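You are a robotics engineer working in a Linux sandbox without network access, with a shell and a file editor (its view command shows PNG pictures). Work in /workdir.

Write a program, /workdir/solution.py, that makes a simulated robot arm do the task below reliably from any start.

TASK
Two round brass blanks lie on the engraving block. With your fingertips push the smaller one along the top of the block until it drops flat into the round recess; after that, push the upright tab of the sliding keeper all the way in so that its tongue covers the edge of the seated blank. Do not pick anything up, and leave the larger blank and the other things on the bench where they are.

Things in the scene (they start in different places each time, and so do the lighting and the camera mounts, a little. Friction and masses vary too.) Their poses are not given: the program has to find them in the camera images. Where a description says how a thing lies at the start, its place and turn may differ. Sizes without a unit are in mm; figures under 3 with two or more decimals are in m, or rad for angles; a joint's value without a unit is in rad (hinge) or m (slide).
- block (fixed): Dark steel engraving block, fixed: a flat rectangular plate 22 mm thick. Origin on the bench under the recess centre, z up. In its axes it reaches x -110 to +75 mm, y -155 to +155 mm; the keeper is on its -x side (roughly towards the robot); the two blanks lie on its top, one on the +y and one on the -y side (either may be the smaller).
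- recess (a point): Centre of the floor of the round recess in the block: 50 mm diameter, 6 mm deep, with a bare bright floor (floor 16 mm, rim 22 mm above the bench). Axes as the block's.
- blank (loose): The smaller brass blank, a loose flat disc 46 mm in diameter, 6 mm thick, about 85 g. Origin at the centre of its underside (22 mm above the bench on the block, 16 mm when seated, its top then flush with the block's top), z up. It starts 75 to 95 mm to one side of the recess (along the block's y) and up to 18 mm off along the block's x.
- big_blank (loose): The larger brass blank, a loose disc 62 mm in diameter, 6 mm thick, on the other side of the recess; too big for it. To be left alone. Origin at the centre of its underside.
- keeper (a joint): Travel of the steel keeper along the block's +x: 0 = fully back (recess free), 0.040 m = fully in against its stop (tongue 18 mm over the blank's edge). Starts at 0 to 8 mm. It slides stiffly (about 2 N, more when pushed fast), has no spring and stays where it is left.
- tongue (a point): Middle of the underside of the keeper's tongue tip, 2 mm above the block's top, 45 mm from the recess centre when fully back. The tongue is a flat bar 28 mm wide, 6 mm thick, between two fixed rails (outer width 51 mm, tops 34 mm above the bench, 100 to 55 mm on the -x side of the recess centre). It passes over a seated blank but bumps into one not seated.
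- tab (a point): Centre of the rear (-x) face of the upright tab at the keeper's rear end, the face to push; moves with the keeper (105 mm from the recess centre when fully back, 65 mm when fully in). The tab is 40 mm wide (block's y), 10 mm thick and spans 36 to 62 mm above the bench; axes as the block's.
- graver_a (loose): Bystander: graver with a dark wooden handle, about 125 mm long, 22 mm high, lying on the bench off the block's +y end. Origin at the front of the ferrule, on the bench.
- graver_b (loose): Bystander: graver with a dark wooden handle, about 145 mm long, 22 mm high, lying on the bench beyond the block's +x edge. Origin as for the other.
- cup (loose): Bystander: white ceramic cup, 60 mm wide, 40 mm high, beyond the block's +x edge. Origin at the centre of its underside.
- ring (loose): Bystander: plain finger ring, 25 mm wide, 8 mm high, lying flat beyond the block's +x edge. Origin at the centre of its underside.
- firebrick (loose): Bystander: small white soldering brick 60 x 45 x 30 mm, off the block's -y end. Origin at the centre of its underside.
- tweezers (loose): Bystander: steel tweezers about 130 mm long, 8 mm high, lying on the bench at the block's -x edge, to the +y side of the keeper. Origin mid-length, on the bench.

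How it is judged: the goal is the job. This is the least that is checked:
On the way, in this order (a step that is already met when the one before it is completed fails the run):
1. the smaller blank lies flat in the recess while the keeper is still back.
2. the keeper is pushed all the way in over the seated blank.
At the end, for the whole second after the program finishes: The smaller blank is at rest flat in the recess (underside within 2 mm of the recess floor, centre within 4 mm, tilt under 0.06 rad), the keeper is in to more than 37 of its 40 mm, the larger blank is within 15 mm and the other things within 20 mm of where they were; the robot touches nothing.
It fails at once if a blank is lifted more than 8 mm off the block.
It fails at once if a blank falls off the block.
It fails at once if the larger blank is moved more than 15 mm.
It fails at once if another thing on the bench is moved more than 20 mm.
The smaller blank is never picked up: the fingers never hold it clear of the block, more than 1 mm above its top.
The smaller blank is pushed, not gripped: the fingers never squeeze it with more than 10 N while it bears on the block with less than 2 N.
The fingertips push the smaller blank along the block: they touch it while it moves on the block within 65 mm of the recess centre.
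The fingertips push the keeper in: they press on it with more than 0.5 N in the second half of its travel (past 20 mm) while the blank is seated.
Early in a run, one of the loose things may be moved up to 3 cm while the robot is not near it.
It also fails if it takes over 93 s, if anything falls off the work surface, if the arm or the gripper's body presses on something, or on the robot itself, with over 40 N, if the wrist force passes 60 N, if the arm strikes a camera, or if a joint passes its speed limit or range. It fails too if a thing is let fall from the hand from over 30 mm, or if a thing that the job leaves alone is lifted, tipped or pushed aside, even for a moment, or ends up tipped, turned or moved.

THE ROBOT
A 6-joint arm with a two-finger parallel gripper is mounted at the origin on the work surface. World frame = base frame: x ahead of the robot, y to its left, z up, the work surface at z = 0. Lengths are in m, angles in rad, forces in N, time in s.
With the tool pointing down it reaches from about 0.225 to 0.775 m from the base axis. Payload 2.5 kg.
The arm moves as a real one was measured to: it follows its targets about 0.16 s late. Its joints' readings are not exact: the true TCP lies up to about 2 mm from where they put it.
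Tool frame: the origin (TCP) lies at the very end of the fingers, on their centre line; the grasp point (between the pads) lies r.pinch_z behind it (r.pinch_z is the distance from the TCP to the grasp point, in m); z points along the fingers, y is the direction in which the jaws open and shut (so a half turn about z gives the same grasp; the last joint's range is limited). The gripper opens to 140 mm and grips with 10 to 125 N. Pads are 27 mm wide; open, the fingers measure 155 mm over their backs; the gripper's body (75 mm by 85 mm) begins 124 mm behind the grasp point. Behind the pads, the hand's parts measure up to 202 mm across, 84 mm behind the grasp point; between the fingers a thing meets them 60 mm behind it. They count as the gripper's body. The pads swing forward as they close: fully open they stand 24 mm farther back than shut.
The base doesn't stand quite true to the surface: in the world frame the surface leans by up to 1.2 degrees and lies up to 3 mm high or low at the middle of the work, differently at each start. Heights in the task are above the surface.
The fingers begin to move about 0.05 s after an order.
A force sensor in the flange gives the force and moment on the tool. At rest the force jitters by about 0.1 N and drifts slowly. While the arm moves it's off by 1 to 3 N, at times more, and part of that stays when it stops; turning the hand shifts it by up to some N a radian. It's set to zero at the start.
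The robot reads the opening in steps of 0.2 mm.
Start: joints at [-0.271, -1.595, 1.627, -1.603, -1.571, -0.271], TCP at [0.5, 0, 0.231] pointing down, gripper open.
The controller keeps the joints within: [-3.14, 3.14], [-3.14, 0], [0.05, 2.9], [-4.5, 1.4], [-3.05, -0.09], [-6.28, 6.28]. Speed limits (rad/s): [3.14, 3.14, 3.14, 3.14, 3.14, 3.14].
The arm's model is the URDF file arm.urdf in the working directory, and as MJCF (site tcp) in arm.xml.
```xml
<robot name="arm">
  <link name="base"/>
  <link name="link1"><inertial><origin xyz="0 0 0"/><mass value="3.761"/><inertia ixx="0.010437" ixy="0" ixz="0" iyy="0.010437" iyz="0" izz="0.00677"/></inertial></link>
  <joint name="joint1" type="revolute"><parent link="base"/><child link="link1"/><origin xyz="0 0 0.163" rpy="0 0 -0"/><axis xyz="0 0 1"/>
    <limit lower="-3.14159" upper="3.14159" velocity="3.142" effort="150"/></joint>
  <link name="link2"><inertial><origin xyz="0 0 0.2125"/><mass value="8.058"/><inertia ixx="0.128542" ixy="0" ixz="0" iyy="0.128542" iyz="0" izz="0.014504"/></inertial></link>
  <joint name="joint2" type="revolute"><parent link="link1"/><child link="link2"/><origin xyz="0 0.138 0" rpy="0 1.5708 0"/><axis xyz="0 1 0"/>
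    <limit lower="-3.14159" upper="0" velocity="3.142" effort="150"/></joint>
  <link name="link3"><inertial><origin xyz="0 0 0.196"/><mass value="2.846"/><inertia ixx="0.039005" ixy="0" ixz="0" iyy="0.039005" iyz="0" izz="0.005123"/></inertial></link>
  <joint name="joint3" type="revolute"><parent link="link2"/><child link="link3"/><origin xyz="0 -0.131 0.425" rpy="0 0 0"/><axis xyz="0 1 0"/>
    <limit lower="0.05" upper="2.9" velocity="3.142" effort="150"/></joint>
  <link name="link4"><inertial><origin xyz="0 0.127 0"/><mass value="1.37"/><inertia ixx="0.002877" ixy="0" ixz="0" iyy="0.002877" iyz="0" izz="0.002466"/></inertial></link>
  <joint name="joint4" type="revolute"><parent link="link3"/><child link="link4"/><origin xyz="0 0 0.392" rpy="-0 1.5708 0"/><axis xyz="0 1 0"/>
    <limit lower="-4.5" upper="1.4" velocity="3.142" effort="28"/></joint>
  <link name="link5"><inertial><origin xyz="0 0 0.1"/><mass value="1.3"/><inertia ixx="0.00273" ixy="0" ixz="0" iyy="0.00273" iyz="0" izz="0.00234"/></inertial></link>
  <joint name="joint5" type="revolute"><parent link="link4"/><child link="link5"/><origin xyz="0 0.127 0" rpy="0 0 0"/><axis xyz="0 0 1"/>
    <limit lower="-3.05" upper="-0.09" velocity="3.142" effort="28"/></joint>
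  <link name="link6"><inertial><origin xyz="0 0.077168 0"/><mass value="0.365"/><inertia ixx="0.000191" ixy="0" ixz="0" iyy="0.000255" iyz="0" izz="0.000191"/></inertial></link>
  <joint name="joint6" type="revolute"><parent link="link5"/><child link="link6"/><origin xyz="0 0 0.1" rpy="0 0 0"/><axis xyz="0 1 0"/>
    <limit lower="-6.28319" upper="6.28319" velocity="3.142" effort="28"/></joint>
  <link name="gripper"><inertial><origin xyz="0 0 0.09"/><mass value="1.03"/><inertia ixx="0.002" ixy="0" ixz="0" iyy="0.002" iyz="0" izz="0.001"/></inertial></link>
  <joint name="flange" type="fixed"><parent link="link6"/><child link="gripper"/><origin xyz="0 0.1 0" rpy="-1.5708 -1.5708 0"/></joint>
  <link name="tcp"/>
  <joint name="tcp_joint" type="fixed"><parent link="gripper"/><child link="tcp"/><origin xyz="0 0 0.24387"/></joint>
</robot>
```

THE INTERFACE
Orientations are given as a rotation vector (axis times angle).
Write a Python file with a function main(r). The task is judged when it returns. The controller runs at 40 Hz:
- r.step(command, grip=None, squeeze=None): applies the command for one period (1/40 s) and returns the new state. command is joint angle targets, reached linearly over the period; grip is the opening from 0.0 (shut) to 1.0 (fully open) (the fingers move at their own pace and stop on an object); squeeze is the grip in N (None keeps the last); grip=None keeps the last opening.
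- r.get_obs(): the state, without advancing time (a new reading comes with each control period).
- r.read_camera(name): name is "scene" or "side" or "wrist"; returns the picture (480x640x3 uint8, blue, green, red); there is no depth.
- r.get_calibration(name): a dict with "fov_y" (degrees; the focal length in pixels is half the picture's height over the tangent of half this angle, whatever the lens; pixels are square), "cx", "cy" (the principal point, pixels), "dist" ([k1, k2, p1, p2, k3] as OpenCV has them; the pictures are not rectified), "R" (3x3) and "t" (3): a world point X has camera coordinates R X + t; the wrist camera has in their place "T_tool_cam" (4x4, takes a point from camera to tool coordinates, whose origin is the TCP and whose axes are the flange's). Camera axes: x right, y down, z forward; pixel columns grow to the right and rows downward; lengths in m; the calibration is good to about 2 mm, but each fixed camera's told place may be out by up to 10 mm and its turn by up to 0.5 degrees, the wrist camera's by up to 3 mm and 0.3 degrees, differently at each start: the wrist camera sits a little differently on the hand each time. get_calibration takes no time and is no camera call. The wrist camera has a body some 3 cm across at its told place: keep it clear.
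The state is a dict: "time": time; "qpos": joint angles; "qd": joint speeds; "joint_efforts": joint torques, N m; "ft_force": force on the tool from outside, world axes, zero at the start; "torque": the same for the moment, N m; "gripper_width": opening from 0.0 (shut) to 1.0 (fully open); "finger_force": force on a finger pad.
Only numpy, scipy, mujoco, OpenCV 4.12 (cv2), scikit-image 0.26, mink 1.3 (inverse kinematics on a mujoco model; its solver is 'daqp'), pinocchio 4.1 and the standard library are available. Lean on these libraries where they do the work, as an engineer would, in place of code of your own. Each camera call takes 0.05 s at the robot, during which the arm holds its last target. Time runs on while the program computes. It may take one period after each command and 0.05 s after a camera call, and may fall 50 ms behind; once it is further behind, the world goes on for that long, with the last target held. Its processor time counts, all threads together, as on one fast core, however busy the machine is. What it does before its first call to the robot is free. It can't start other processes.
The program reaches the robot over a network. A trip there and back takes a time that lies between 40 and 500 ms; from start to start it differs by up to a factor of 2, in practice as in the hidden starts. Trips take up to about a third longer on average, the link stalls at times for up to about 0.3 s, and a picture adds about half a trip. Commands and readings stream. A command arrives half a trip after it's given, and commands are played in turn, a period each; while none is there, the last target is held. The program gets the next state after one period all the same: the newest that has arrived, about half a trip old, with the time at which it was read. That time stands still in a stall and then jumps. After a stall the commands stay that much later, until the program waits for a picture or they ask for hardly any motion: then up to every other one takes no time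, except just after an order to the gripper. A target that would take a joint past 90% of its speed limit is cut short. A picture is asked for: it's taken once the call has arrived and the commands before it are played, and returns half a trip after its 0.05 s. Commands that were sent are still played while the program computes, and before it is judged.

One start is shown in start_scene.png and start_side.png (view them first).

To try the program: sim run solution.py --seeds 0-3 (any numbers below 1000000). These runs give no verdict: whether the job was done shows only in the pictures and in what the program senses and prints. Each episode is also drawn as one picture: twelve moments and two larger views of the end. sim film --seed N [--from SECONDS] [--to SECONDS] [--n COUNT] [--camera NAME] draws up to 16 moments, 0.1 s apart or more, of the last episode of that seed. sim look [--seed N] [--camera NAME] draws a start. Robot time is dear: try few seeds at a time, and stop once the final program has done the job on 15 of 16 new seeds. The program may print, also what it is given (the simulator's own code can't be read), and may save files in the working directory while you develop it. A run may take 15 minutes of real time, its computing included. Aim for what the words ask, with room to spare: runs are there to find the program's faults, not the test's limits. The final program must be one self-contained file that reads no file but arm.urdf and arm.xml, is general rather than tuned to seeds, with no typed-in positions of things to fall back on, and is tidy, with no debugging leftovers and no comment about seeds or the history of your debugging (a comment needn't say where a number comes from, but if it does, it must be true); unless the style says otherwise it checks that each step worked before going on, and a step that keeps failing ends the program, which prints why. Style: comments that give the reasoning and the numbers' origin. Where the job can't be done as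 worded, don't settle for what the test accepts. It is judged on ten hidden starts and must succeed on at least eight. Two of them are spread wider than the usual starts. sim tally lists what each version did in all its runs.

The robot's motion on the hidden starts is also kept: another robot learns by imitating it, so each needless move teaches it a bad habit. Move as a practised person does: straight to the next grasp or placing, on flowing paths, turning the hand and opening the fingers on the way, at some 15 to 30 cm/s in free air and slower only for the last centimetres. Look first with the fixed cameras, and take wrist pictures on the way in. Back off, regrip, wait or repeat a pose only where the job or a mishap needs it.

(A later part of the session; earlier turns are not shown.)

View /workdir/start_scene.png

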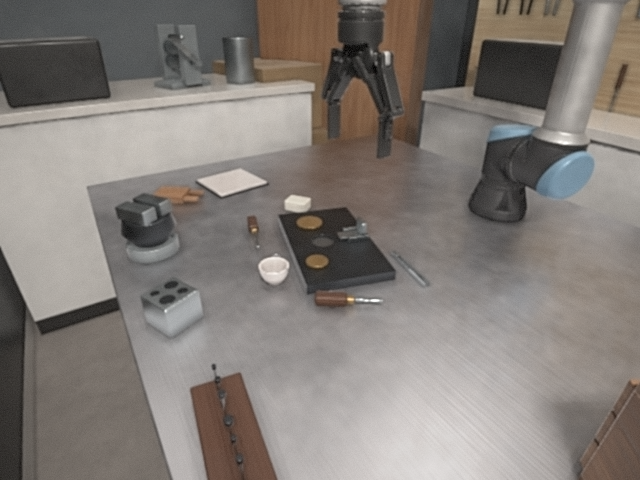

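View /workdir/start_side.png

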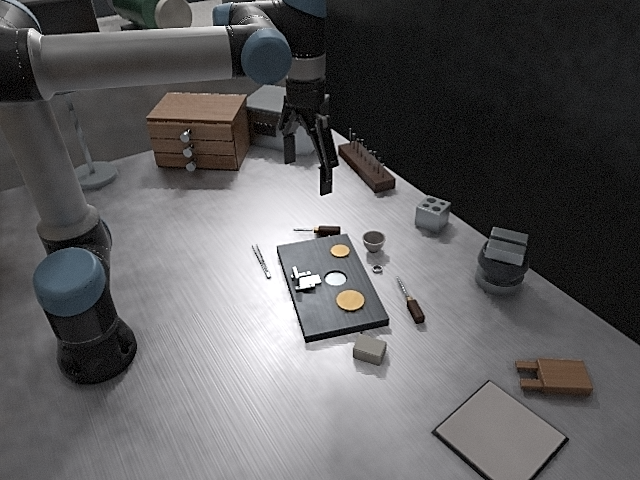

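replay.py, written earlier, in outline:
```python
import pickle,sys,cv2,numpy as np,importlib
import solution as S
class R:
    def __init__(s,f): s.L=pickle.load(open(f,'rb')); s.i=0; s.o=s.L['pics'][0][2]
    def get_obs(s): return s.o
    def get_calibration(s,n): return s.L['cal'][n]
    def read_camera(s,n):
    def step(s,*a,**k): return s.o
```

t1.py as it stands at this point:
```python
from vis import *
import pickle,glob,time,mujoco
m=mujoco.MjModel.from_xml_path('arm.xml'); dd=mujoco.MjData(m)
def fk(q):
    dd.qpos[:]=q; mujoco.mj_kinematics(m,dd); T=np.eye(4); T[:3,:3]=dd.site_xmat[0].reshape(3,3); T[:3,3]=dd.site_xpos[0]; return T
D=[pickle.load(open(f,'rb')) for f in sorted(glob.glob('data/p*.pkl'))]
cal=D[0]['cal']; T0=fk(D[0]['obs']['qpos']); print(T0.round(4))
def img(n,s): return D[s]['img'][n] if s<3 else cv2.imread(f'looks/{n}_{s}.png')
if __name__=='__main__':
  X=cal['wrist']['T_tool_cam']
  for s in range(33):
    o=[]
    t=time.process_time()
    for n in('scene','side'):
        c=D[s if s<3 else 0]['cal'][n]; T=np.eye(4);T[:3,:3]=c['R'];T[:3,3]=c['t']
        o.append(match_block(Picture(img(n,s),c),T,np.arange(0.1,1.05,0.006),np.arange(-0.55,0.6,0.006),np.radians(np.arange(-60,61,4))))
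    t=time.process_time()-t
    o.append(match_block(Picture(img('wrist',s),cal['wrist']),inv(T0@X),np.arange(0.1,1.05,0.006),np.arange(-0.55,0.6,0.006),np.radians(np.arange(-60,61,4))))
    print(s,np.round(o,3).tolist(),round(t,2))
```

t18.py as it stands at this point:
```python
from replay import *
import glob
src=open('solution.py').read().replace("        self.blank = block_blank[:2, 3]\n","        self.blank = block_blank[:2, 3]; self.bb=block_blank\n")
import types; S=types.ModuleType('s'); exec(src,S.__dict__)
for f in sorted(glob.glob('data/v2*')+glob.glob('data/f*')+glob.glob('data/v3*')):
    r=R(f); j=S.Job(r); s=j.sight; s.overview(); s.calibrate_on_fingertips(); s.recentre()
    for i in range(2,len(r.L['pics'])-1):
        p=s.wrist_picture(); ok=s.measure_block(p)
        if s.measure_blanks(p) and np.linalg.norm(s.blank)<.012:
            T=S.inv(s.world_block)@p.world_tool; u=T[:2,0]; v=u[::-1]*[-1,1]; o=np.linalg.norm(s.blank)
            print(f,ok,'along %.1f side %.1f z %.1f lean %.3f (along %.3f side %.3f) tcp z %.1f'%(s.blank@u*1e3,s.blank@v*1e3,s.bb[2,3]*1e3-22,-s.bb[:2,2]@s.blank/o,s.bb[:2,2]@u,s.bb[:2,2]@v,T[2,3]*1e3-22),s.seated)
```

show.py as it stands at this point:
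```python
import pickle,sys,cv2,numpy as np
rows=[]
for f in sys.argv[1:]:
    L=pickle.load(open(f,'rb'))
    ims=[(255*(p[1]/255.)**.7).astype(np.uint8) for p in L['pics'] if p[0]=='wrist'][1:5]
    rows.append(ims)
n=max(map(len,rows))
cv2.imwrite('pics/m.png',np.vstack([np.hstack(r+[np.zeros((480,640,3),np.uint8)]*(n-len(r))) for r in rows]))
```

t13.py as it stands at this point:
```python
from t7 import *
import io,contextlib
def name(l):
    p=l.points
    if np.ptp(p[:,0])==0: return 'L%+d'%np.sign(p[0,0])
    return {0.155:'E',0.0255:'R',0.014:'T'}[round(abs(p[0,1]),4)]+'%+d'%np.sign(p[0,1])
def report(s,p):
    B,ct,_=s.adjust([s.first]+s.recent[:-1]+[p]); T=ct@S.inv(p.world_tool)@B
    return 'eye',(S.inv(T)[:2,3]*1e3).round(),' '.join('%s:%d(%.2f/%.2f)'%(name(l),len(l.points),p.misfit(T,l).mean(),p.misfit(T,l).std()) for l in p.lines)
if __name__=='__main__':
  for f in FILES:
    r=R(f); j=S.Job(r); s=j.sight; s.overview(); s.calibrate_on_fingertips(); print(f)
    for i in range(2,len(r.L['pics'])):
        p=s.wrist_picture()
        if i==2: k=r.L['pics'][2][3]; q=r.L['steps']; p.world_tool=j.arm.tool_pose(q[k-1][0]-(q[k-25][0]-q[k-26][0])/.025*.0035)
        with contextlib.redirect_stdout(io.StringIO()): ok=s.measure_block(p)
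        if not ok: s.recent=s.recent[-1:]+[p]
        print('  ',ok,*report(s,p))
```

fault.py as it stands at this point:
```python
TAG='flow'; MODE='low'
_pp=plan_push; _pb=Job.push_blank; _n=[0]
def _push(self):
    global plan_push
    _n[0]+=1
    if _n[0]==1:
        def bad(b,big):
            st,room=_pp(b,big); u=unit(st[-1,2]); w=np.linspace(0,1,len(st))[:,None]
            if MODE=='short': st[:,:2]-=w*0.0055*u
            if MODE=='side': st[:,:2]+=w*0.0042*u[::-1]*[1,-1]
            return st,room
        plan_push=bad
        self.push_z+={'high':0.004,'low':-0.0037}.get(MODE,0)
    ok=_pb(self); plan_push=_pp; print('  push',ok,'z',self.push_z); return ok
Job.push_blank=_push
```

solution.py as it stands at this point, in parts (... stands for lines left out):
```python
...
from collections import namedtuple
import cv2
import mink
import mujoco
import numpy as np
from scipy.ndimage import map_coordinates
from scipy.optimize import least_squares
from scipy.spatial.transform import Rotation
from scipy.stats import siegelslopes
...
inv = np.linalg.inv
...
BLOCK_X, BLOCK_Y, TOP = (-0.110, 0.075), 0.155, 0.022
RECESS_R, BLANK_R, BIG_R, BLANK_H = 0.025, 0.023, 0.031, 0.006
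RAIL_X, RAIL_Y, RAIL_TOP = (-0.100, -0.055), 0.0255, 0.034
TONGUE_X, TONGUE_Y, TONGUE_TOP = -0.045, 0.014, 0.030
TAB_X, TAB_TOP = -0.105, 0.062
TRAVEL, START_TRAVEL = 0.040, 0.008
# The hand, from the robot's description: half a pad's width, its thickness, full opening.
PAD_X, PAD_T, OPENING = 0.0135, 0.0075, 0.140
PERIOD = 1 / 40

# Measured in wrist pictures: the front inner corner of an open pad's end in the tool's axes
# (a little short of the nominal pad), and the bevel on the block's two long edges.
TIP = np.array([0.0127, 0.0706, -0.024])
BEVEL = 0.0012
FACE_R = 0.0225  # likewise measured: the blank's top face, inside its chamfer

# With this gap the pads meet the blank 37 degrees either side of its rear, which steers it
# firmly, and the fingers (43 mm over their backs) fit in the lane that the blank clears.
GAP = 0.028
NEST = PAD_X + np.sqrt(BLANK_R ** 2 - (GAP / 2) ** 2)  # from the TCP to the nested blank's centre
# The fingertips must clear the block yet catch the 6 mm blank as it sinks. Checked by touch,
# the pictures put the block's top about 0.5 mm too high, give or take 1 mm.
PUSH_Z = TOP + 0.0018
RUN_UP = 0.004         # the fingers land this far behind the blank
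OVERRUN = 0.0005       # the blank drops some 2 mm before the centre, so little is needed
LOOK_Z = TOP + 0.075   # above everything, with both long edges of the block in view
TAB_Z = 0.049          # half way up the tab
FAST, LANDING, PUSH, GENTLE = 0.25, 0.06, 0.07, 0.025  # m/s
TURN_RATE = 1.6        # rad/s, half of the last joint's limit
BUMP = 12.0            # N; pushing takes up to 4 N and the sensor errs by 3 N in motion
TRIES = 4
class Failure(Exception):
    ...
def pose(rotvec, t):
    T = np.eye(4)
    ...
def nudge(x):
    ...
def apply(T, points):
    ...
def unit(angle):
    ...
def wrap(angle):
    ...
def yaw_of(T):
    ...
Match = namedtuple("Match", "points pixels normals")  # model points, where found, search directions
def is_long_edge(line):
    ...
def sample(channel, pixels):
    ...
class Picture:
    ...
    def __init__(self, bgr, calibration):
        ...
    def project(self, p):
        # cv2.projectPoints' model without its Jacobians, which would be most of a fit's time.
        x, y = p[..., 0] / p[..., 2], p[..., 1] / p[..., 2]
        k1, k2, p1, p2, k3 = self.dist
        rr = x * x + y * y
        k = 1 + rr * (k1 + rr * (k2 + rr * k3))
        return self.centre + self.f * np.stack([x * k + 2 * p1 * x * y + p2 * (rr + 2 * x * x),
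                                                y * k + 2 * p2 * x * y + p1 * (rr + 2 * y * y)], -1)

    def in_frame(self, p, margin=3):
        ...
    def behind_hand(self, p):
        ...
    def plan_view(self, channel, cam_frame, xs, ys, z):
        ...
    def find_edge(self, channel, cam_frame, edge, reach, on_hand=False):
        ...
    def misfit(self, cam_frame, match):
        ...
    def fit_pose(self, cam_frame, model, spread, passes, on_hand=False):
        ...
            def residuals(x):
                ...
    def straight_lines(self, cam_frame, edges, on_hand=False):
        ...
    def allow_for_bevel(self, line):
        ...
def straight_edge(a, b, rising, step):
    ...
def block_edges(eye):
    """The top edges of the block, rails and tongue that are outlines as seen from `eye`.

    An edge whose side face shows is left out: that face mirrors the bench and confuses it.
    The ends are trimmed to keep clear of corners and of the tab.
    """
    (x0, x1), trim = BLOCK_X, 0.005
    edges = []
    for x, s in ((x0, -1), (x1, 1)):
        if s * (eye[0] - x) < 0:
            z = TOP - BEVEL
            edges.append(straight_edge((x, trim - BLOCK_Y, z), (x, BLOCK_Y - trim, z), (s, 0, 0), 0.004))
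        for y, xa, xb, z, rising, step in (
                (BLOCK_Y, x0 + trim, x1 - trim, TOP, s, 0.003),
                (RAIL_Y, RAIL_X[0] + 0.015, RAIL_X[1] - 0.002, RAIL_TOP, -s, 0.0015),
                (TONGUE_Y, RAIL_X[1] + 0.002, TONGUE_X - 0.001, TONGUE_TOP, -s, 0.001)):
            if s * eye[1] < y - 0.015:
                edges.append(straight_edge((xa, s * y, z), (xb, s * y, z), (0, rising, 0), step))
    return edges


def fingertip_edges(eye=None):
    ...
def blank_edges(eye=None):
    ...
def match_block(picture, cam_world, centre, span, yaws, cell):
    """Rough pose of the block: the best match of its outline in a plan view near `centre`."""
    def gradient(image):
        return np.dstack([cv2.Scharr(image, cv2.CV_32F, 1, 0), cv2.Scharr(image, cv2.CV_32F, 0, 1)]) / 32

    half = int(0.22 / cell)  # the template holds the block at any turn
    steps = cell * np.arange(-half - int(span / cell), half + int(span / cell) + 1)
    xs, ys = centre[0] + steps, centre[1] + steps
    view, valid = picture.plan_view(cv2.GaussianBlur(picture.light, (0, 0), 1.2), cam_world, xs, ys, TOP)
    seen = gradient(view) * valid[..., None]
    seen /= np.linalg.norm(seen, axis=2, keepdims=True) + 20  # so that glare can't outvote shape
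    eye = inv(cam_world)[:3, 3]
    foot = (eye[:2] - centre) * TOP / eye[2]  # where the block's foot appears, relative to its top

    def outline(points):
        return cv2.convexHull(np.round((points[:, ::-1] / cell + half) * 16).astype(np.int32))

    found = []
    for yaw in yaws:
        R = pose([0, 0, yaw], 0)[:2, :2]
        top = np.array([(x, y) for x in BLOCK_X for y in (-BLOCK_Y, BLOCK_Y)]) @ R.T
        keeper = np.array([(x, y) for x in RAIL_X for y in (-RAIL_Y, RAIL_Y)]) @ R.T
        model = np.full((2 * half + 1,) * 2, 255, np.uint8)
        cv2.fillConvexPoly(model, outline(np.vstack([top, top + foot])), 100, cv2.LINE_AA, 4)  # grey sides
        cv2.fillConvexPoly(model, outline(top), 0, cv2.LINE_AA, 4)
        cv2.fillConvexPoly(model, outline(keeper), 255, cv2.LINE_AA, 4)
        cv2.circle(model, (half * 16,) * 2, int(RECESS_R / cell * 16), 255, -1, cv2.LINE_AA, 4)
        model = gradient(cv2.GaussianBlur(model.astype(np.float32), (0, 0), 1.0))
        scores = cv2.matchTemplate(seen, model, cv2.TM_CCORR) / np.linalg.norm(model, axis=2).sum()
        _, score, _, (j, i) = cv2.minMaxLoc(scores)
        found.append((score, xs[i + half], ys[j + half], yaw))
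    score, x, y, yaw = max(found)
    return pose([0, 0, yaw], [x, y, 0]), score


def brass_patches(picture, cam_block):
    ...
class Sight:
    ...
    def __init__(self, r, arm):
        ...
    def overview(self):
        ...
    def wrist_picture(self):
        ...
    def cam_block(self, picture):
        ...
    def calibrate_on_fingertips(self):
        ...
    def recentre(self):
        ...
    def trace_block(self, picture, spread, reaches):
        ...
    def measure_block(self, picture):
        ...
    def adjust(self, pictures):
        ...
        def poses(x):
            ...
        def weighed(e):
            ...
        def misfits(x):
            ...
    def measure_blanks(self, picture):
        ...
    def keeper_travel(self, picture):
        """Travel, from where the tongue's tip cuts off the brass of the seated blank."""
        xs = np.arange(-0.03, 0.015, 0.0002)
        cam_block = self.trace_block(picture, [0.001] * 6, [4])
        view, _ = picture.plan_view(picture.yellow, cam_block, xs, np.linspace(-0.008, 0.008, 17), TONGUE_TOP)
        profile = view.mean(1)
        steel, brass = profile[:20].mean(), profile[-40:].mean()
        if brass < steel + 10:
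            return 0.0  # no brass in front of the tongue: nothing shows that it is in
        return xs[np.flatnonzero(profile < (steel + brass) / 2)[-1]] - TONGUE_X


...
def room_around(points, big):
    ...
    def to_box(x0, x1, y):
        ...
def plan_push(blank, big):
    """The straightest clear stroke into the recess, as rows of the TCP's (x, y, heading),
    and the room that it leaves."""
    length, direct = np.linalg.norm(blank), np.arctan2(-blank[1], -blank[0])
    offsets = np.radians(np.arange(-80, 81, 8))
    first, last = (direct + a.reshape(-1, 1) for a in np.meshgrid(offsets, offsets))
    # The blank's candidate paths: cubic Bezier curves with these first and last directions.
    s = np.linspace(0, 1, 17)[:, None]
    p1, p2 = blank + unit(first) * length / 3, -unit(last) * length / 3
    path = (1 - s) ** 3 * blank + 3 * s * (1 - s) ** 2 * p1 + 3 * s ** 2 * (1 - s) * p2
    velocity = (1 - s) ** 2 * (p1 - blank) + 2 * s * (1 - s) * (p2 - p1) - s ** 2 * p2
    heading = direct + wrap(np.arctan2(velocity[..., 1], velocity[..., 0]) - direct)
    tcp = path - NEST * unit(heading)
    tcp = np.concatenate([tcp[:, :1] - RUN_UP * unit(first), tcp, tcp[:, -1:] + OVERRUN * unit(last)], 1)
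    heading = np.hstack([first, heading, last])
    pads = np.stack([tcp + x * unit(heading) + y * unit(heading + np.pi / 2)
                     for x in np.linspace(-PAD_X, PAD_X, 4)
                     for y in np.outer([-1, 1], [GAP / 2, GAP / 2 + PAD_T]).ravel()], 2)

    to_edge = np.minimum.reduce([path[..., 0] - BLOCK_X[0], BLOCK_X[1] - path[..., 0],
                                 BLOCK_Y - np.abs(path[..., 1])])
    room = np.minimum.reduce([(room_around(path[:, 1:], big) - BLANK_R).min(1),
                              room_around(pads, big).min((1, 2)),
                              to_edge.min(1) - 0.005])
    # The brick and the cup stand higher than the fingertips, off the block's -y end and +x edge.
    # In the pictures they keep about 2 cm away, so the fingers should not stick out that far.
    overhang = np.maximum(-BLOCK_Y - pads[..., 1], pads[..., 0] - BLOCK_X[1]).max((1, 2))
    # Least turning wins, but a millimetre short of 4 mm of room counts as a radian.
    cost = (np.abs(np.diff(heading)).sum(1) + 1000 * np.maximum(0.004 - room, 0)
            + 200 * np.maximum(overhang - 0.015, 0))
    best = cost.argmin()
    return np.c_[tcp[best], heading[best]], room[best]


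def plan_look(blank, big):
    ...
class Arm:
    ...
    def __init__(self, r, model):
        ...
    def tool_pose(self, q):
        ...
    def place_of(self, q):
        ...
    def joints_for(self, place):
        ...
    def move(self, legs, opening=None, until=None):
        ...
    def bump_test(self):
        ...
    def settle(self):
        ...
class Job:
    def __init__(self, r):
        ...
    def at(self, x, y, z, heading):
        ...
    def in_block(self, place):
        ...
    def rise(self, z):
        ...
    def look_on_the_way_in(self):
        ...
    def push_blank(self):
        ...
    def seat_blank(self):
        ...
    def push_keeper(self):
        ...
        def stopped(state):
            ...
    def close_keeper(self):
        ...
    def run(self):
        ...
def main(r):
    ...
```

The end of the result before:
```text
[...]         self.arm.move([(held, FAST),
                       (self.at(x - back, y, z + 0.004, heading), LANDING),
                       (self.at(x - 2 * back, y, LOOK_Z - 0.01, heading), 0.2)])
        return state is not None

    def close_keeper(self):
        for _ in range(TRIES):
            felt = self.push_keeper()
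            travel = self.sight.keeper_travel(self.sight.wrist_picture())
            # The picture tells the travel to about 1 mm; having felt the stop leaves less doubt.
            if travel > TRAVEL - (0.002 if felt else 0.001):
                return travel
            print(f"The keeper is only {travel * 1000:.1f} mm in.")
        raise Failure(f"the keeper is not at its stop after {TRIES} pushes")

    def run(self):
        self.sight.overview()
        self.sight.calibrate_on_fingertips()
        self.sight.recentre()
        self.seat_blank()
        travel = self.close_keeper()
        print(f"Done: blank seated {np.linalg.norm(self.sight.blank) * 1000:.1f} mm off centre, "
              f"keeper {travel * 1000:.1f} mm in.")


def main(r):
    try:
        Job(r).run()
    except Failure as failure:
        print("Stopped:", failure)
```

```bash
cd /workdir; python3 - <<'EOF'
from replay import *
import time
r=R('data/v2_46165.pkl'); j=S.Job(r); p=S.Picture(r.L['pics'][1][1],r.L['cal']['wrist'])
K=np.array([[p.f,0,p.centre[0]],[0,p.f,p.centre[1]],[0,0,1]])
for n in (200,30000):
    P=np.random.rand(n,3)*.1+[0,0,.3]
    t=time.perf_counter(); [p.project(P) for _ in range(20)]; t1=time.perf_counter(); [cv2.projectPoints(P,np.zeros(3),np.zeros(3),K,p.dist) for _ in range(20)]; t2=time.perf_counter()
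    print(n,(t1-t)*50,(t2-t1)*50,abs(p.project(P)-cv2.projectPoints(P,np.zeros(3),np.zeros(3),K,p.dist)[0][:,0]).max())
a=j.arm; a.joints_for(a.place+[.004,.004,.003,.04]); print(np.linalg.norm(a.task.compute_error(a.ik)))
EOF
python3 - <<'EOF'
s=open('/workdir/solution.py').read()
def rep(a,b):
    global s
    assert s.count(a)==1,a
    s=s.replace(a,b)
rep("""# Measured in wrist pictures: the front inner corner of an open pad's end in the tool's axes
# (a little short of the nominal pad), and the bevel on the block's two long edges.
TIP = np.array([0.0127, 0.0706, -0.024])
BEVEL = 0.0012
FACE_R = 0.0225  # likewise measured: the blank's top face, inside its chamfer
""","""# Measured in wrist pictures, where rounded edges show a little inside the nominal sizes:
TIP = np.array([0.0127, 0.0706, -0.024])  # front inner corner of an open pad's end (z as described)
BEVEL = 0.0012                            # width of the bevel on the block's two long edges
FACE_R = 0.0225                           # radius of the small blank's top face
""")
rep("# cv2.projectPoints' model without its Jacobians, which would be most of a fit's time.","# cv2.projectPoints' model; that call also builds Jacobians, and the arm waits on the time.")
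rep("they keep about 2 cm away, so","they keep about 2 cm or more away, so")
rep("            if s * eye[1] < y - 0.015:\n","            if s * eye[1] < y - 0.015:  # with a margin: a face seen edge-on blurs its edge\n")
open('/workdir/solution.py','w').write(s)
EOF
for m in high low; do sed -i "1s/.*/TAG='g$m'; MODE='$m'/; s/'high':0.004,'low':-0.0037/'high':0.0029,'low':-0.0044/" fault.py; cat solution.py rec.py spy.py fault.py > dev_$m.py; done; sim run dev_high.py --seeds 7; sim run dev_low.py --seeds 10
```

```text
200 0.03439255000330377 0.06290799999533192 5.684341886080802e-14
30000 0.5754883999998128 8.33708549999983 5.684341886080802e-14
4.763881414944997e-09
seed 7: ran (14.34 s, 0.32 s of it while the program computed)
  peaks (forces smoothed over 0.04 s; joint_speed as a share of its limit): {'wrist_N': 14.3, 'joint_speed': 0.48}
  printed:
      block True [35, 38, 41]
      t=3.9 blank True [   7.6742 -107.396 ] seated False
      push True z 0.026699999999999998
      block True [29, 19, 7, 39]
      t=7.8 blank True [ 0.102  -1.2015] seated True
    Done: blank seated 1.2 mm off centre, keeper 39.6 mm in.
    key 47584
seed 7 drawn, picture: /workdir/pics/film_22_7.png
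1 run
seed 10: ran (18.35 s, 0.38 s of it while the program computed)
  peaks (forces smoothed over 0.04 s; joint_speed as a share of its limit): {'wrist_N': 26.74, 'joint_speed': 0.6}
  printed:
      block True [34, 28, 45]
      t=3.9 blank True [  22.1688 -100.7674] seated False
      push False z 0.0209
    The blank is not seated yet; looking again.
      block True [34, 29, 45]
      t=8.1 blank True [ 16.056  -68.0639] seated False
      push True z 0.0209
      block True [30, 19, 7, 39]
      t=11.6 blank True [ 0.2723 -0.6533] seated True
    Done: blank seated 0.7 mm off centre, keeper 39.8 mm in.
    key 48613
seed 10 drawn, picture: /workdir/pics/film_23_10.png
1 run
```

```bash
cd /workdir; sed -i "1s/.*/TAG='gshort'; MODE='short'/; s/w\*0.0055\*u/w*0.0095*u/" fault.py; cat solution.py rec.py spy.py fault.py > dev_short.py; sim run dev_short.py --seeds 15
```

```text
seed 15: ran (17.11 s, 0.37 s of it while the program computed)
  peaks (forces smoothed over 0.04 s; joint_speed as a share of its limit): {'wrist_N': 15.31, 'joint_speed': 0.53}
  printed:
      block True [56, 19, 7, 25, 40]
      t=3.8 blank True [-57.461   92.8644] seated False
      push True z 0.023799999999999998
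      block True [35, 44, 7]
      t=7.5 blank True [-4.4007  9.3159] seated False
    The blank is not seated yet; looking again.
      block True [44, 19, 7, 44, 12]
      t=10.2 blank True [ 0.9183 -0.7488] seated True
    Done: blank seated 1.2 mm off centre, keeper 38.4 mm in.
    key 46403
seed 15 drawn, picture: /workdir/pics/film_24_15.png
1 run
```

```bash
cd /workdir; python3 - <<'EOF'
s=open('/workdir/solution.py').read()
def rep(a,b):
    global s
    assert s.count(a)==1,a
    s=s.replace(a,b)
open('old2.py','w').write(s)
rep("""        cam_block = self.trace_block(picture, [0.001] * 6, [4])
""","""        self.trace_block(picture, [0.001] * 6, [4])
        world_block, cam_tool, _ = self.adjust([self.first, self.recent[-1], picture])
        cam_block = cam_tool @ inv(picture.world_tool) @ world_block
""")
open('/workdir/solution.py','w').write(s)
EOF
cat > t19.py <<'EOF'
from replay import *
import glob,old2
for f in sorted(glob.glob('data/v2*')+glob.glob('data/[fg]*')):
  o=[]
  for M in (old2,S):
    r=R(f); j=M.Job(r); s=j.sight; s.overview(); s.calibrate_on_fingertips(); s.recentre()
    for i in range(2,len(r.L['pics'])-1): p=s.wrist_picture(); s.measure_block(p)
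    p=s.wrist_picture(); o.append(s.keeper_travel(p)*1e3)
  Bi=S.inv(s.world_block); st=[x for q,x in r.L['steps'][r.L['pics'][-2][3]:]]
  k=max(st,key=lambda x:x['finger_force']); 
  print(f,np.round(o,1),'side %+d'%np.sign((Bi@p.world_tool)[1,0]),'peak pad %.1f N at %.1f mm from home'%(k['finger_force'],S.apply(Bi,j.arm.tool_pose(k['qpos'])[:3,3])[0]*1e3+72.5),[len(l.points) for l in p.lines])
EOF
python3 t19.py
```

```text
data/fhigh_47584.pkl [39.6 39.6] side +1 peak pad 6.2 N at 0.1 mm from home [38, 7, 66]
data/flow_48613.pkl [39.6 39.8] side +1 peak pad 6.5 N at 0.6 mm from home [38, 7, 67]
data/fshort_47856.pkl [39.6 39.6] side +1 peak pad 6.3 N at 0.2 mm from home [38, 7, 65]
data/fside_46151.pkl [39.6 39.8] side -1 peak pad 5.8 N at 1.0 mm from home [36]
data/ghigh_47584.pkl [39.6 39.6] side +1 peak pad 5.5 N at 0.0 mm from home [38, 7, 66]
data/glow_48613.pkl [39.8 39.6] side +1 peak pad 6.5 N at 0.6 mm from home [38, 7, 67]
data/gshort_46403.pkl [38.4 39. ] side -1 peak pad 6.2 N at 1.1 mm from home [28]
data/v2_44355.pkl [39.4 39.6] side -1 peak pad 5.5 N at 0.9 mm from home [34]
data/v2_45870.pkl [39.2 39. ] side -1 peak pad 5.8 N at 0.8 mm from home [37]
data/v2_45886.pkl [39. 39.] side -1 peak pad 7.1 N at 1.2 mm from home [37]
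data/v2_46165.pkl [40. 40.] side +1 peak pad 8.4 N at 0.8 mm from home [39, 7, 66]
data/v2_47349.pkl [39.4 39.4] side -1 peak pad 6.8 N at 1.2 mm from home [30]
data/v2_48286.pkl [39.8 39.8] side +1 peak pad 5.4 N at 0.3 mm from home [37, 7, 64]
```

```bash
cd /workdir; sed -n 316,475p solution.py; python3 -m pyflakes solution.py 2>&1 | head; awk 'length>120{print FILENAME": "FNR": "length}' solution.py
```

```text
class Sight:
    """What is known of the block, the blanks and the wrist camera's mount."""

    def __init__(self, r, arm):
        self.r, self.arm = r, arm
        self.wrist = r.get_calibration("wrist")
        self.cam_tool = self.told_cam_tool = inv(np.asarray(self.wrist["T_tool_cam"]))
        self.world_block = None
        self.blank = self.big = None  # centres in the block's axes
        self.seated = False
        self.first, self.tips = None, []  # the first wrist picture and the fingertips in it
        self.recent = []  # the last wrist pictures in which the block was measured

    def overview(self):
        """Find the block and both blanks to a centimetre or two with a fixed camera."""
        for name in ("scene", "side"):  # the side camera is the darker and more glaring one
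            calibration = self.r.get_calibration(name)
            picture = Picture(self.r.read_camera(name), calibration)
            cam_world = np.eye(4)
            cam_world[:3, :3], cam_world[:3, 3] = calibration["R"], calibration["t"]
            # Search all that the arm reaches ahead of it, with the keeper roughly facing the robot.
            block, _ = match_block(picture, cam_world, np.array([0.5, 0]), 0.36,
                                   np.radians(np.arange(-60, 61, 5)), 0.008)
            block, score = match_block(picture, cam_world, block[:2, 3], 0.03,
                                       yaw_of(block) + np.radians(np.arange(-6, 7, 2)), 0.004)
            cam_block = picture.fit_pose(cam_world @ block, block_edges, np.array([0, 0, 0.03, 0.01, 0.015, 0]),
                                         [(picture.light, 8), (picture.light, 3)])
            patches = brass_patches(picture, cam_block)
            if score > 0.15 and len(patches) >= 2 and patches[0][1] > 1.1 * patches[1][1]:
                self.world_block = inv(cam_world) @ cam_block
                self.big, self.blank = patches[0][0], patches[1][0]
                return
        raise Failure("the fixed cameras do not show the block with its two blanks")

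    def wrist_picture(self):
        self.arm.settle()
        picture = Picture(self.r.read_camera("wrist"), self.wrist)
        state = self.r.get_obs()
        picture.world_tool = self.arm.tool_pose(state["qpos"])
        picture.opening = OPENING * state["gripper_width"]
        picture.cam_tool = self.cam_tool
        return picture

    def cam_block(self, picture):
        return self.cam_tool @ inv(picture.world_tool) @ self.world_block

    def calibrate_on_fingertips(self):
        """Correct the wrist camera's place (told to 3 mm) from where the open fingertips appear."""
        picture = self.first = self.wrist_picture()
        self.cam_tool = picture.fit_pose(self.cam_tool, fingertip_edges, np.repeat([0, 0.003], 3),
                                         [(picture.grey, reach) for reach in (10, 4, 2)], on_hand=True)
        self.tips = picture.straight_lines(self.cam_tool, fingertip_edges(), on_hand=True)

    def recentre(self):
        """Take the fixed camera's offset out of the overview, if the first wrist picture shows a whole blank."""
        for centre, radius, whole in brass_patches(self.first, self.cam_block(self.first)):
            shift = centre - (self.big if radius > (BLANK_R + BIG_R) / 2 else self.blank)
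            if whole and radius > 0.9 * BLANK_R and np.linalg.norm(shift) < 0.05:
                self.world_block = self.world_block @ pose([0, 0, 0], [*shift, 0])
                return

    def trace_block(self, picture, spread, reaches):
        """Match the block's edges in a picture; returns its pose by that picture alone."""
        passes = [(picture.light, reach) for reach in reaches] + [(picture.grey, 2)]
        cam_block = picture.fit_pose(self.cam_block(picture), block_edges, np.array(spread), passes)
        lines = picture.straight_lines(cam_block, block_edges(inv(cam_block)[:3, 3]))
        picture.lines = [picture.allow_for_bevel(line) for line in lines]
        return cam_block

    def measure_block(self, picture):
        """Update the block's pose from a new wrist picture; False if the fit can't be trusted."""
        near = [0.005] * 3 + [0.002] * 3
        if self.recent:
            self.trace_block(picture, near, [6])
        else:
            # The span and the turns cover the fixed camera's errors.
            self.world_block, _ = match_block(picture, self.cam_tool @ inv(picture.world_tool),
                                              self.world_block[:2, 3], 0.056,
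                                              yaw_of(self.world_block) + np.radians(np.arange(-6, 7, 1.5)), 0.004)
            cam_block = self.trace_block(picture, [0.012, 0.012, 0.03, 0.006, 0.006, 0.004], [18, 6])
            self.world_block = picture.world_tool @ inv(self.cam_tool) @ cam_block
            self.trace_block(self.first, near, [6])
        pictures = [self.first] + self.recent[-1:] + [picture]
        world_block, cam_tool, error = self.adjust(pictures)

        # The distance needs both long edges; the first fit also needs a cross edge for the place along them.
        long_edges = sum(map(is_long_edge, picture.lines))
        complete = long_edges == 2 and (self.recent or len(picture.lines) > 2)
        # The bench leans by up to 0.021 rad and is up to 3 mm off in the middle; allow for error on top.
        level = np.linalg.norm(world_block[:2, 2]) < 0.04 and abs(world_block[2, 3]) < 0.012
        if not (complete and level and error < 1.0):
            return False
        self.world_block, self.cam_tool, self.recent = world_block, cam_tool, pictures[1:]
        return True

    def adjust(self, pictures):
        """Fit the block's pose and the camera's mount to all the lines of several pictures.

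        The hand is turned between them, which tells the mount's error from the block's place.
        Returns both poses and the largest misfit of a line in the last picture, in pixels.
        """
        # How far each may be off: the block; the mount (as described); and the arm's reading for
        # each earlier picture relative to the last, since the error of its readings changes with pose.
        spread = np.r_[[0.02] * 3, [0.01] * 3, [0.003] * 6, ([0.001] * 3 + [0.0006] * 3) * (len(pictures) - 1)]

        def poses(x):
            block, mount, *slips = map(nudge, (x * spread).reshape(-1, 6))
            return self.world_block @ block, self.told_cam_tool @ mount, slips + [np.eye(4)]

        def weighed(e):
            # Each point errs by about 0.3 pixels, and a line as a whole by as much again (lighting).
            return (e - e.mean() * (1 - 1 / np.sqrt(1 + len(e)))) / 0.3

        def misfits(x):
            world_block, cam_tool, slips = poses(x)
            lines = [self.first.misfit(cam_tool, line) for line in self.tips]
            for picture, slip in zip(pictures, slips):
                cam_block = cam_tool @ slip @ inv(picture.world_tool) @ world_block
                lines += [picture.misfit(cam_block, line) for line in picture.lines]
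            return lines

        x = least_squares(lambda x: np.concatenate([x, *map(weighed, misfits(x))]),
                          np.zeros(len(spread)), method="lm", ftol=1e-3).x
        last = misfits(x)[::-1][:len(pictures[-1].lines)]
        return *poses(x)[:2], max((np.sqrt(np.mean(e * e)) for e in last), default=np.inf)

    def measure_blanks(self, picture):
        """Update both blanks from a wrist picture; False if the small one isn't in it."""
        cam_block = self.cam_block(picture)
        found = []
        for centre, radius, whole in brass_patches(picture, cam_block):
            if radius > (BLANK_R + BIG_R) / 2:
                if whole:
                    self.big = centre
                continue
            # It tips once its centre is within 10 mm of the recess's: only then is its height or tilt in doubt.
            tipping = np.linalg.norm(centre) < 0.012
            start = pose([0, 0, 0], [*centre, TOP if tipping else TOP + BLANK_H])
            spread = np.array([0.2, 0.2, 0, 0.01, 0.01, 0.005] if tipping else [0, 0, 0, 0.01, 0.01, 0])
            cam_blank = picture.fit_pose(cam_block @ start, blank_edges, spread,
                                         [(picture.yellow, 8), (picture.yellow, 3)])
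            rim = blank_edges()[0]
            off = picture.misfit(cam_blank, picture.find_edge(picture.yellow, cam_blank, rim, 3))
            found.append((np.sum(np.abs(off) < 1.5) / len(rim), inv(cam_block) @ cam_blank))
        share, block_blank = max(found, key=lambda f: f[0], default=(0, None))
        if share < 0.5:  # a part of the big blank's outline fits far less of the circle
            return False
        self.blank = block_blank[:2, 3]
        # Flat, it has 2 mm of play and is flush; with a side still on the rim it is farther off
        # and that side stands up to 6 mm proud. Its place is seen to 1 mm, its height to 2 mm.
        offset = np.linalg.norm(self.blank)
        proud = block_blank[2, 3] + BLANK_R * np.linalg.norm(block_blank[:2, 2]) - TOP
        self.seated = offset < 0.0012 or (offset < 0.003 and proud < 0.0025)
        return True

    def keeper_travel(self, picture):
        """Travel, from where the tongue's tip cuts off the brass of the seated blank."""
        xs = np.arange(-0.03, 0.015, 0.0002)
        self.trace_block(picture, [0.001] * 6, [4])
        world_block, cam_tool, _ = self.adjust([self.first, self.recent[-1], picture])
```

```bash
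cd /workdir; python3 - <<'EOF'
s=open('/workdir/solution.py').read()
def rep(a,b):
    global s
    assert s.count(a)==1,a
    s=s.replace(a,b)
rep("to a centimetre or two with","to within about 3 cm with")
rep("# Search all that the arm reaches ahead of it, with","# Search a 72 cm square round the middle of the arm's reach, with")
rep(" the keeper roughly facing the robot.\n"," the keeper roughly\n            # facing the robot; then more finely near the best match.\n")
rep("# It tips once its centre is within 10 mm of the recess's: only then is its height or tilt in doubt.","# The rim carries it until it is 10 mm from the centre; only then are height and tilt in doubt.")
rep("            if score > 0.15 and","            # A true match scores well above 0.15; the blanks' radii differ by a third.\n            if score > 0.15 and")
open('/workdir/solution.py','w').write(s)
EOF
python3 - <<'EOF'
import sys,types
sys.path.insert(0,'/workdir')
from t1 import D,img
import numpy as np
src=open('/workdir/solution.py').read().replace("            patches = brass_patches(picture, cam_block)\n","            patches = brass_patches(picture, cam_block); LOG.append((name,score,len(patches),patches[0][1]/patches[1][1]))\n")
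S=types.ModuleType('s'); S.LOG=[]; exec(src,S.__dict__)
class R:
    def __init__(s,k): s.k=k
    def get_obs(s): return D[0]['obs']
    def get_calibration(s,n): return D[s.k if s.k<3 else 0]['cal'][n]
    def read_camera(s,n): return img(n,s.k)
for k in range(33): S.Job(R(k)).sight.overview()
a=np.array([l[1:] for l in S.LOG]); print(len(a),a.min(0),a.max(0))
EOF
```

```text
[[ 1.      0.     -0.      0.5   ]
 [ 0.     -1.     -0.      0.    ]
 [-0.      0.     -1.      0.2312]
 [ 0.      0.      0.      1.    ]]
33 [0.1568265  2.         1.17156516] [0.31125796 2.         1.38666712]
```

```bash
cd /workdir; python3 - <<'EOF'
s=open('/workdir/solution.py').read()
def rep(a,b):
    global s
    assert s.count(a)==1,a
    s=s.replace(a,b)
rep("""            # A true match scores well above 0.15; the blanks' radii differ by a third.
            if score > 0.15 and len(patches) >= 2 and patches[0][1] > 1.1 * patches[1][1]:
""","""            # The match is believed if the two blanks lie on it. From afar their sides add to their size.
            if len(patches) >= 2 and 1.4 * BIG_R > patches[0][1] > 1.1 * patches[1][1] > 0.75 * BLANK_R:
""")
rep("    score, x, y, yaw = max(found)\n    return pose([0, 0, yaw], [x, y, 0]), score","    _, x, y, yaw = max(found)\n    return pose([0, 0, yaw], [x, y, 0])")
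rep("""            block, _ = match_block(picture, cam_world, np.array([0.5, 0]), 0.36,
                                   np.radians(np.arange(-60, 61, 5)), 0.008)
            block, score = match_block(picture, cam_world, block[:2, 3], 0.03,
                                       yaw_of""","""            block = match_block(picture, cam_world, np.array([0.5, 0]), 0.36,
                                np.radians(np.arange(-60, 61, 5)), 0.008)
            block = match_block(picture, cam_world, block[:2, 3], 0.03,
                                yaw_of""")
rep("""            self.world_block, _ = match_block(picture, self.cam_tool @ inv(picture.world_tool),
                                              self.world_block[:2, 3], 0.056,
                                              yaw_of""","""            self.world_block = match_block(picture, self.cam_tool @ inv(picture.world_tool),
                                           self.world_block[:2, 3], 0.056,
                                           yaw_of""")
open('/workdir/solution.py','w').write(s)
import sys,types
from t1 import D,img
import numpy as np
src=s.replace("            patches = brass_patches(picture, cam_block)\n","            patches = brass_patches(picture, cam_block); LOG.append((name,patches[0][1],patches[1][1]))\n")
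S=types.ModuleType('s'); S.LOG=[]; exec(src,S.__dict__)
class R:
    def __init__(s,k): s.k=k
    def get_obs(s): return D[0]['obs']
    def get_calibration(s,n): return D[s.k if s.k<3 else 0]['cal'][n]
    def read_camera(s,n): return img(n,s.k)
for k in range(33): S.Job(R(k)).sight.overview()
a=np.array([l[1:] for l in S.LOG]); print(len(a),a.min(0),a.max(0))
EOF
python3 t18.py | wc -l; sim run solution.py --seeds 100-107
```

```text
[[ 1.      0.     -0.      0.5   ]
 [ 0.     -1.     -0.      0.    ]
 [-0.      0.     -1.      0.2312]
 [ 0.      0.      0.      1.    ]]
33 [0.03004012 0.02343765] [0.03892908 0.03211423]
11
seed 100: ran (15.6 s, 0.17 s of it while the program computed)
  peaks (forces smoothed over 0.04 s; joint_speed as a share of its limit): {'wrist_N': 15.44, 'joint_speed': 0.62}
  printed:
    Done: blank seated 0.8 mm off centre, keeper 40.0 mm in.
seed 101: ran (14.69 s, 0.23 s of it while the program computed)
  peaks (forces smoothed over 0.04 s; joint_speed as a share of its limit): {'wrist_N': 16.94, 'joint_speed': 0.54}
  printed:
    Done: blank seated 0.3 mm off centre, keeper 39.8 mm in.
seed 102: ran (13.35 s, 0.25 s of it while the program computed)
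  peaks (forces smoothed over 0.04 s; joint_speed as a share of its limit): {'wrist_N': 13.81, 'joint_speed': 0.51}
  printed:
    Done: blank seated 0.7 mm off centre, keeper 39.0 mm in.
seed 103: ran (13.72 s, 0.17 s of it while the program computed)
  peaks (forces smoothed over 0.04 s; joint_speed as a share of its limit): {'wrist_N': 12.97, 'joint_speed': 0.4}
  printed:
    Done: blank seated 1.2 mm off centre, keeper 39.2 mm in.
seed 104: ran (14.54 s, 0.14 s of it while the program computed)
  peaks (forces smoothed over 0.04 s; joint_speed as a share of its limit): {'wrist_N': 15.93, 'joint_speed': 0.61}
  printed:
    Done: blank seated 1.5 mm off centre, keeper 39.0 mm in.
seed 105: ran (17.05 s, 0.3 s of it while the program computed)
  peaks (forces smoothed over 0.04 s; joint_speed as a share of its limit): {'wrist_N': 14.09, 'joint_speed': 0.53}
  printed:
    The blank is not seated yet; looking again.
    Done: blank seated 0.9 mm off centre, keeper 39.2 mm in.
seed 106: ran (14.72 s, 0.31 s of it while the program computed)
  peaks (forces smoothed over 0.04 s; joint_speed as a share of its limit): {'wrist_N': 15.01, 'joint_speed': 0.56}
  printed:
    Done: blank seated 0.3 mm off centre, keeper 39.6 mm in.
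seed 107: ran (13.95 s, 0.23 s of it while the program computed)
  peaks (forces smoothed over 0.04 s; joint_speed as a share of its limit): {'wrist_N': 13.17, 'joint_speed': 0.49}
  printed:
    Done: blank seated 2.0 mm off centre, keeper 40.0 mm in.
seed 100 drawn, picture: /workdir/pics/film_32_100.png
seed 101 drawn, picture: /workdir/pics/film_32_101.png
seed 102 drawn, picture: /workdir/pics/film_32_102.png
seed 103 drawn, picture: /workdir/pics/film_32_103.png
seed 104 drawn, picture: /workdir/pics/film_32_104.png
seed 105 drawn, picture: /workdir/pics/film_32_105.png
seed 106 drawn, picture: /workdir/pics/film_32_106.png
seed 107 drawn, picture: /workdir/pics/film_32_107.png
8 run
```

```bash
cd /workdir; echo "TAG='v3'" > tag.py; cat solution.py rec.py spy.py tag.py > dev.py; sim run dev.py --seeds 105; python3 t18.py | grep v3; python3 show.py data/v3*
```

View /workdir/pics/m.png

```text
seed 105: ran (17.11 s, 0.36 s of it while the program computed)
  peaks (forces smoothed over 0.04 s; joint_speed as a share of its limit): {'wrist_N': 14.26, 'joint_speed': 0.53}
  printed:
      block True [33, 33, 45]
      t=3.7 blank True [ 19.3311 -74.1234] seated False
      block True [32, 38]
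      t=7.0 blank True [0.0398 3.9646] seated False
    The blank is not seated yet; looking again.
      block True [48, 19, 6, 45, 19]
      t=10.4 blank True [-0.3135  0.4456] seated True
    Done: blank seated 0.5 mm off centre, keeper 39.2 mm in.
    key 48610
seed 105 drawn, picture: /workdir/pics/film_33_105.png
1 run
data/v3_48610.pkl True along 3.8 side -1.0 z -1.3 lean -0.029 (along 0.031 side 0.000) tcp z 2.1 False
data/v3_48610.pkl True along -0.4 side -0.3 z 2.2 lean 0.016 (along -0.037 side 0.079) tcp z 75.8 True
```

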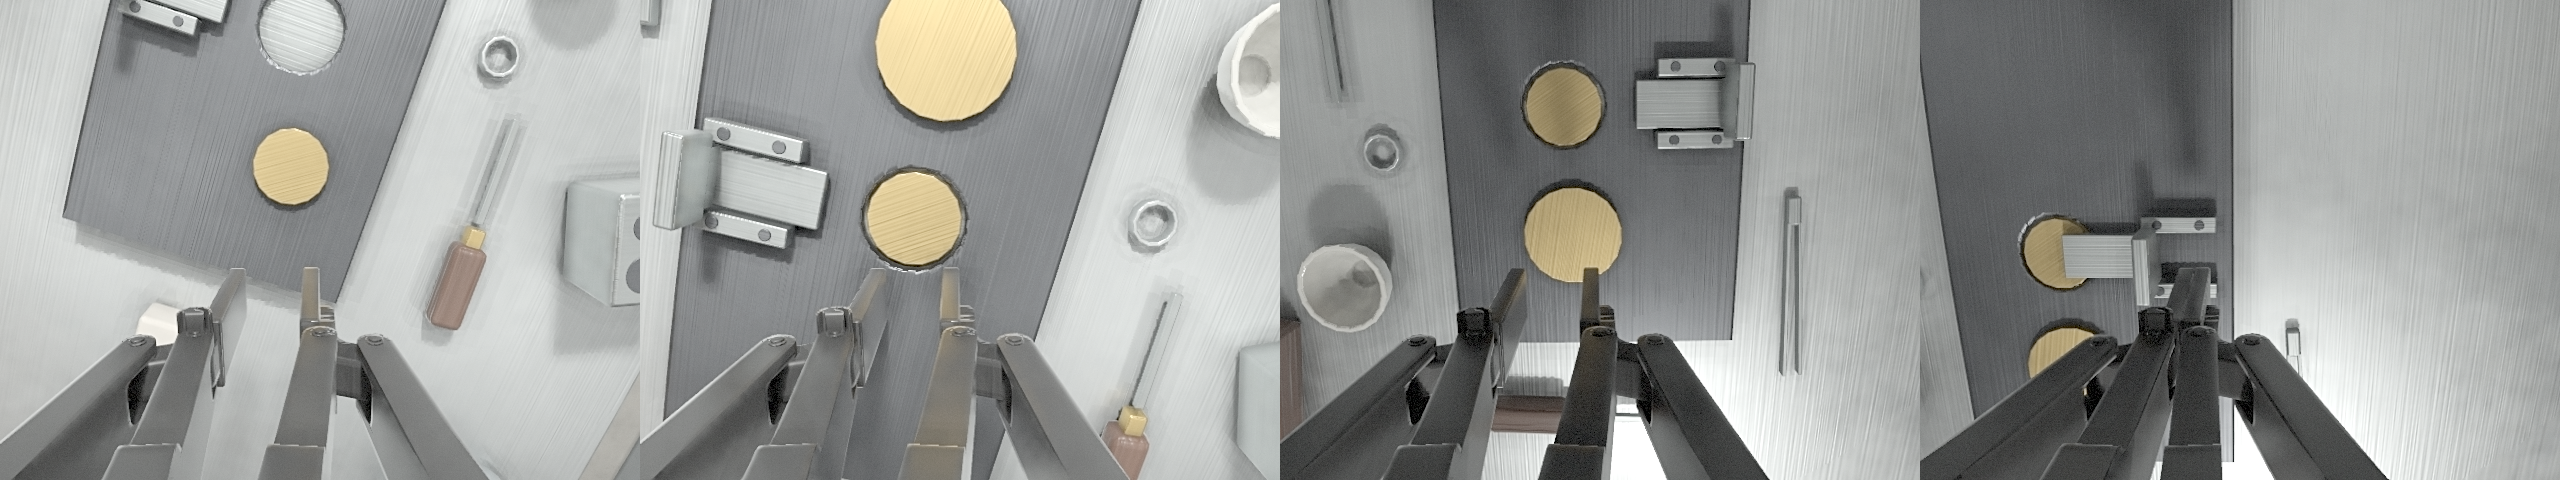

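```bash
cd /workdir; cat > t20.py <<'EOF'
from t13 import *
r=R(sys.argv[1]); j=S.Job(r); s=j.sight; s.overview(); s.calibrate_on_fingertips(); im0=r.im; s.recentre(); print(s.world_block[:3,3])
p=s.wrist_picture(); print(s.measure_block(p),s.world_block[:3,3],report(s,p),[(name(l),len(l.points)) for l in s.first.lines])
def dr(im,p):
    big=cv2.resize((255*(im/255.)**.8).astype(np.uint8),None,fx=2,fy=2,interpolation=cv2.INTER_CUBIC); a=np.linspace(0,6.28,40); T=s.cam_block(p)
    for q in p.project(S.apply(T,np.vstack([np.concatenate(S.block_edges(S.inv(T)[:3,3]))[::2,0],np.c_[.025*np.cos(a),.025*np.sin(a),a*0+S.TOP]]))): cv2.circle(big,tuple(np.round((q+.5)*2-.5).astype(int)),1,(0,0,255),-1)
    return big[:700]
cv2.imwrite('pics/m.png',np.vstack([dr(im0,s.first),dr(r.im,p)]))
EOF
python3 t20.py data/v3_48610.pkl
```

View /workdir/pics/m.png

```text
[0.6221 0.0192 0.    ]
True [0.6271 0.0232 0.0028] ('eye', array([ 23., -45.]), 'L-1:33(0.08/0.06) E-1:33(-0.25/0.10) L+1:45(0.01/0.06)') [('L-1', 76), ('E-1', 46), ('E+1', 53), ('R+1', 19), ('T+1', 7)]
```

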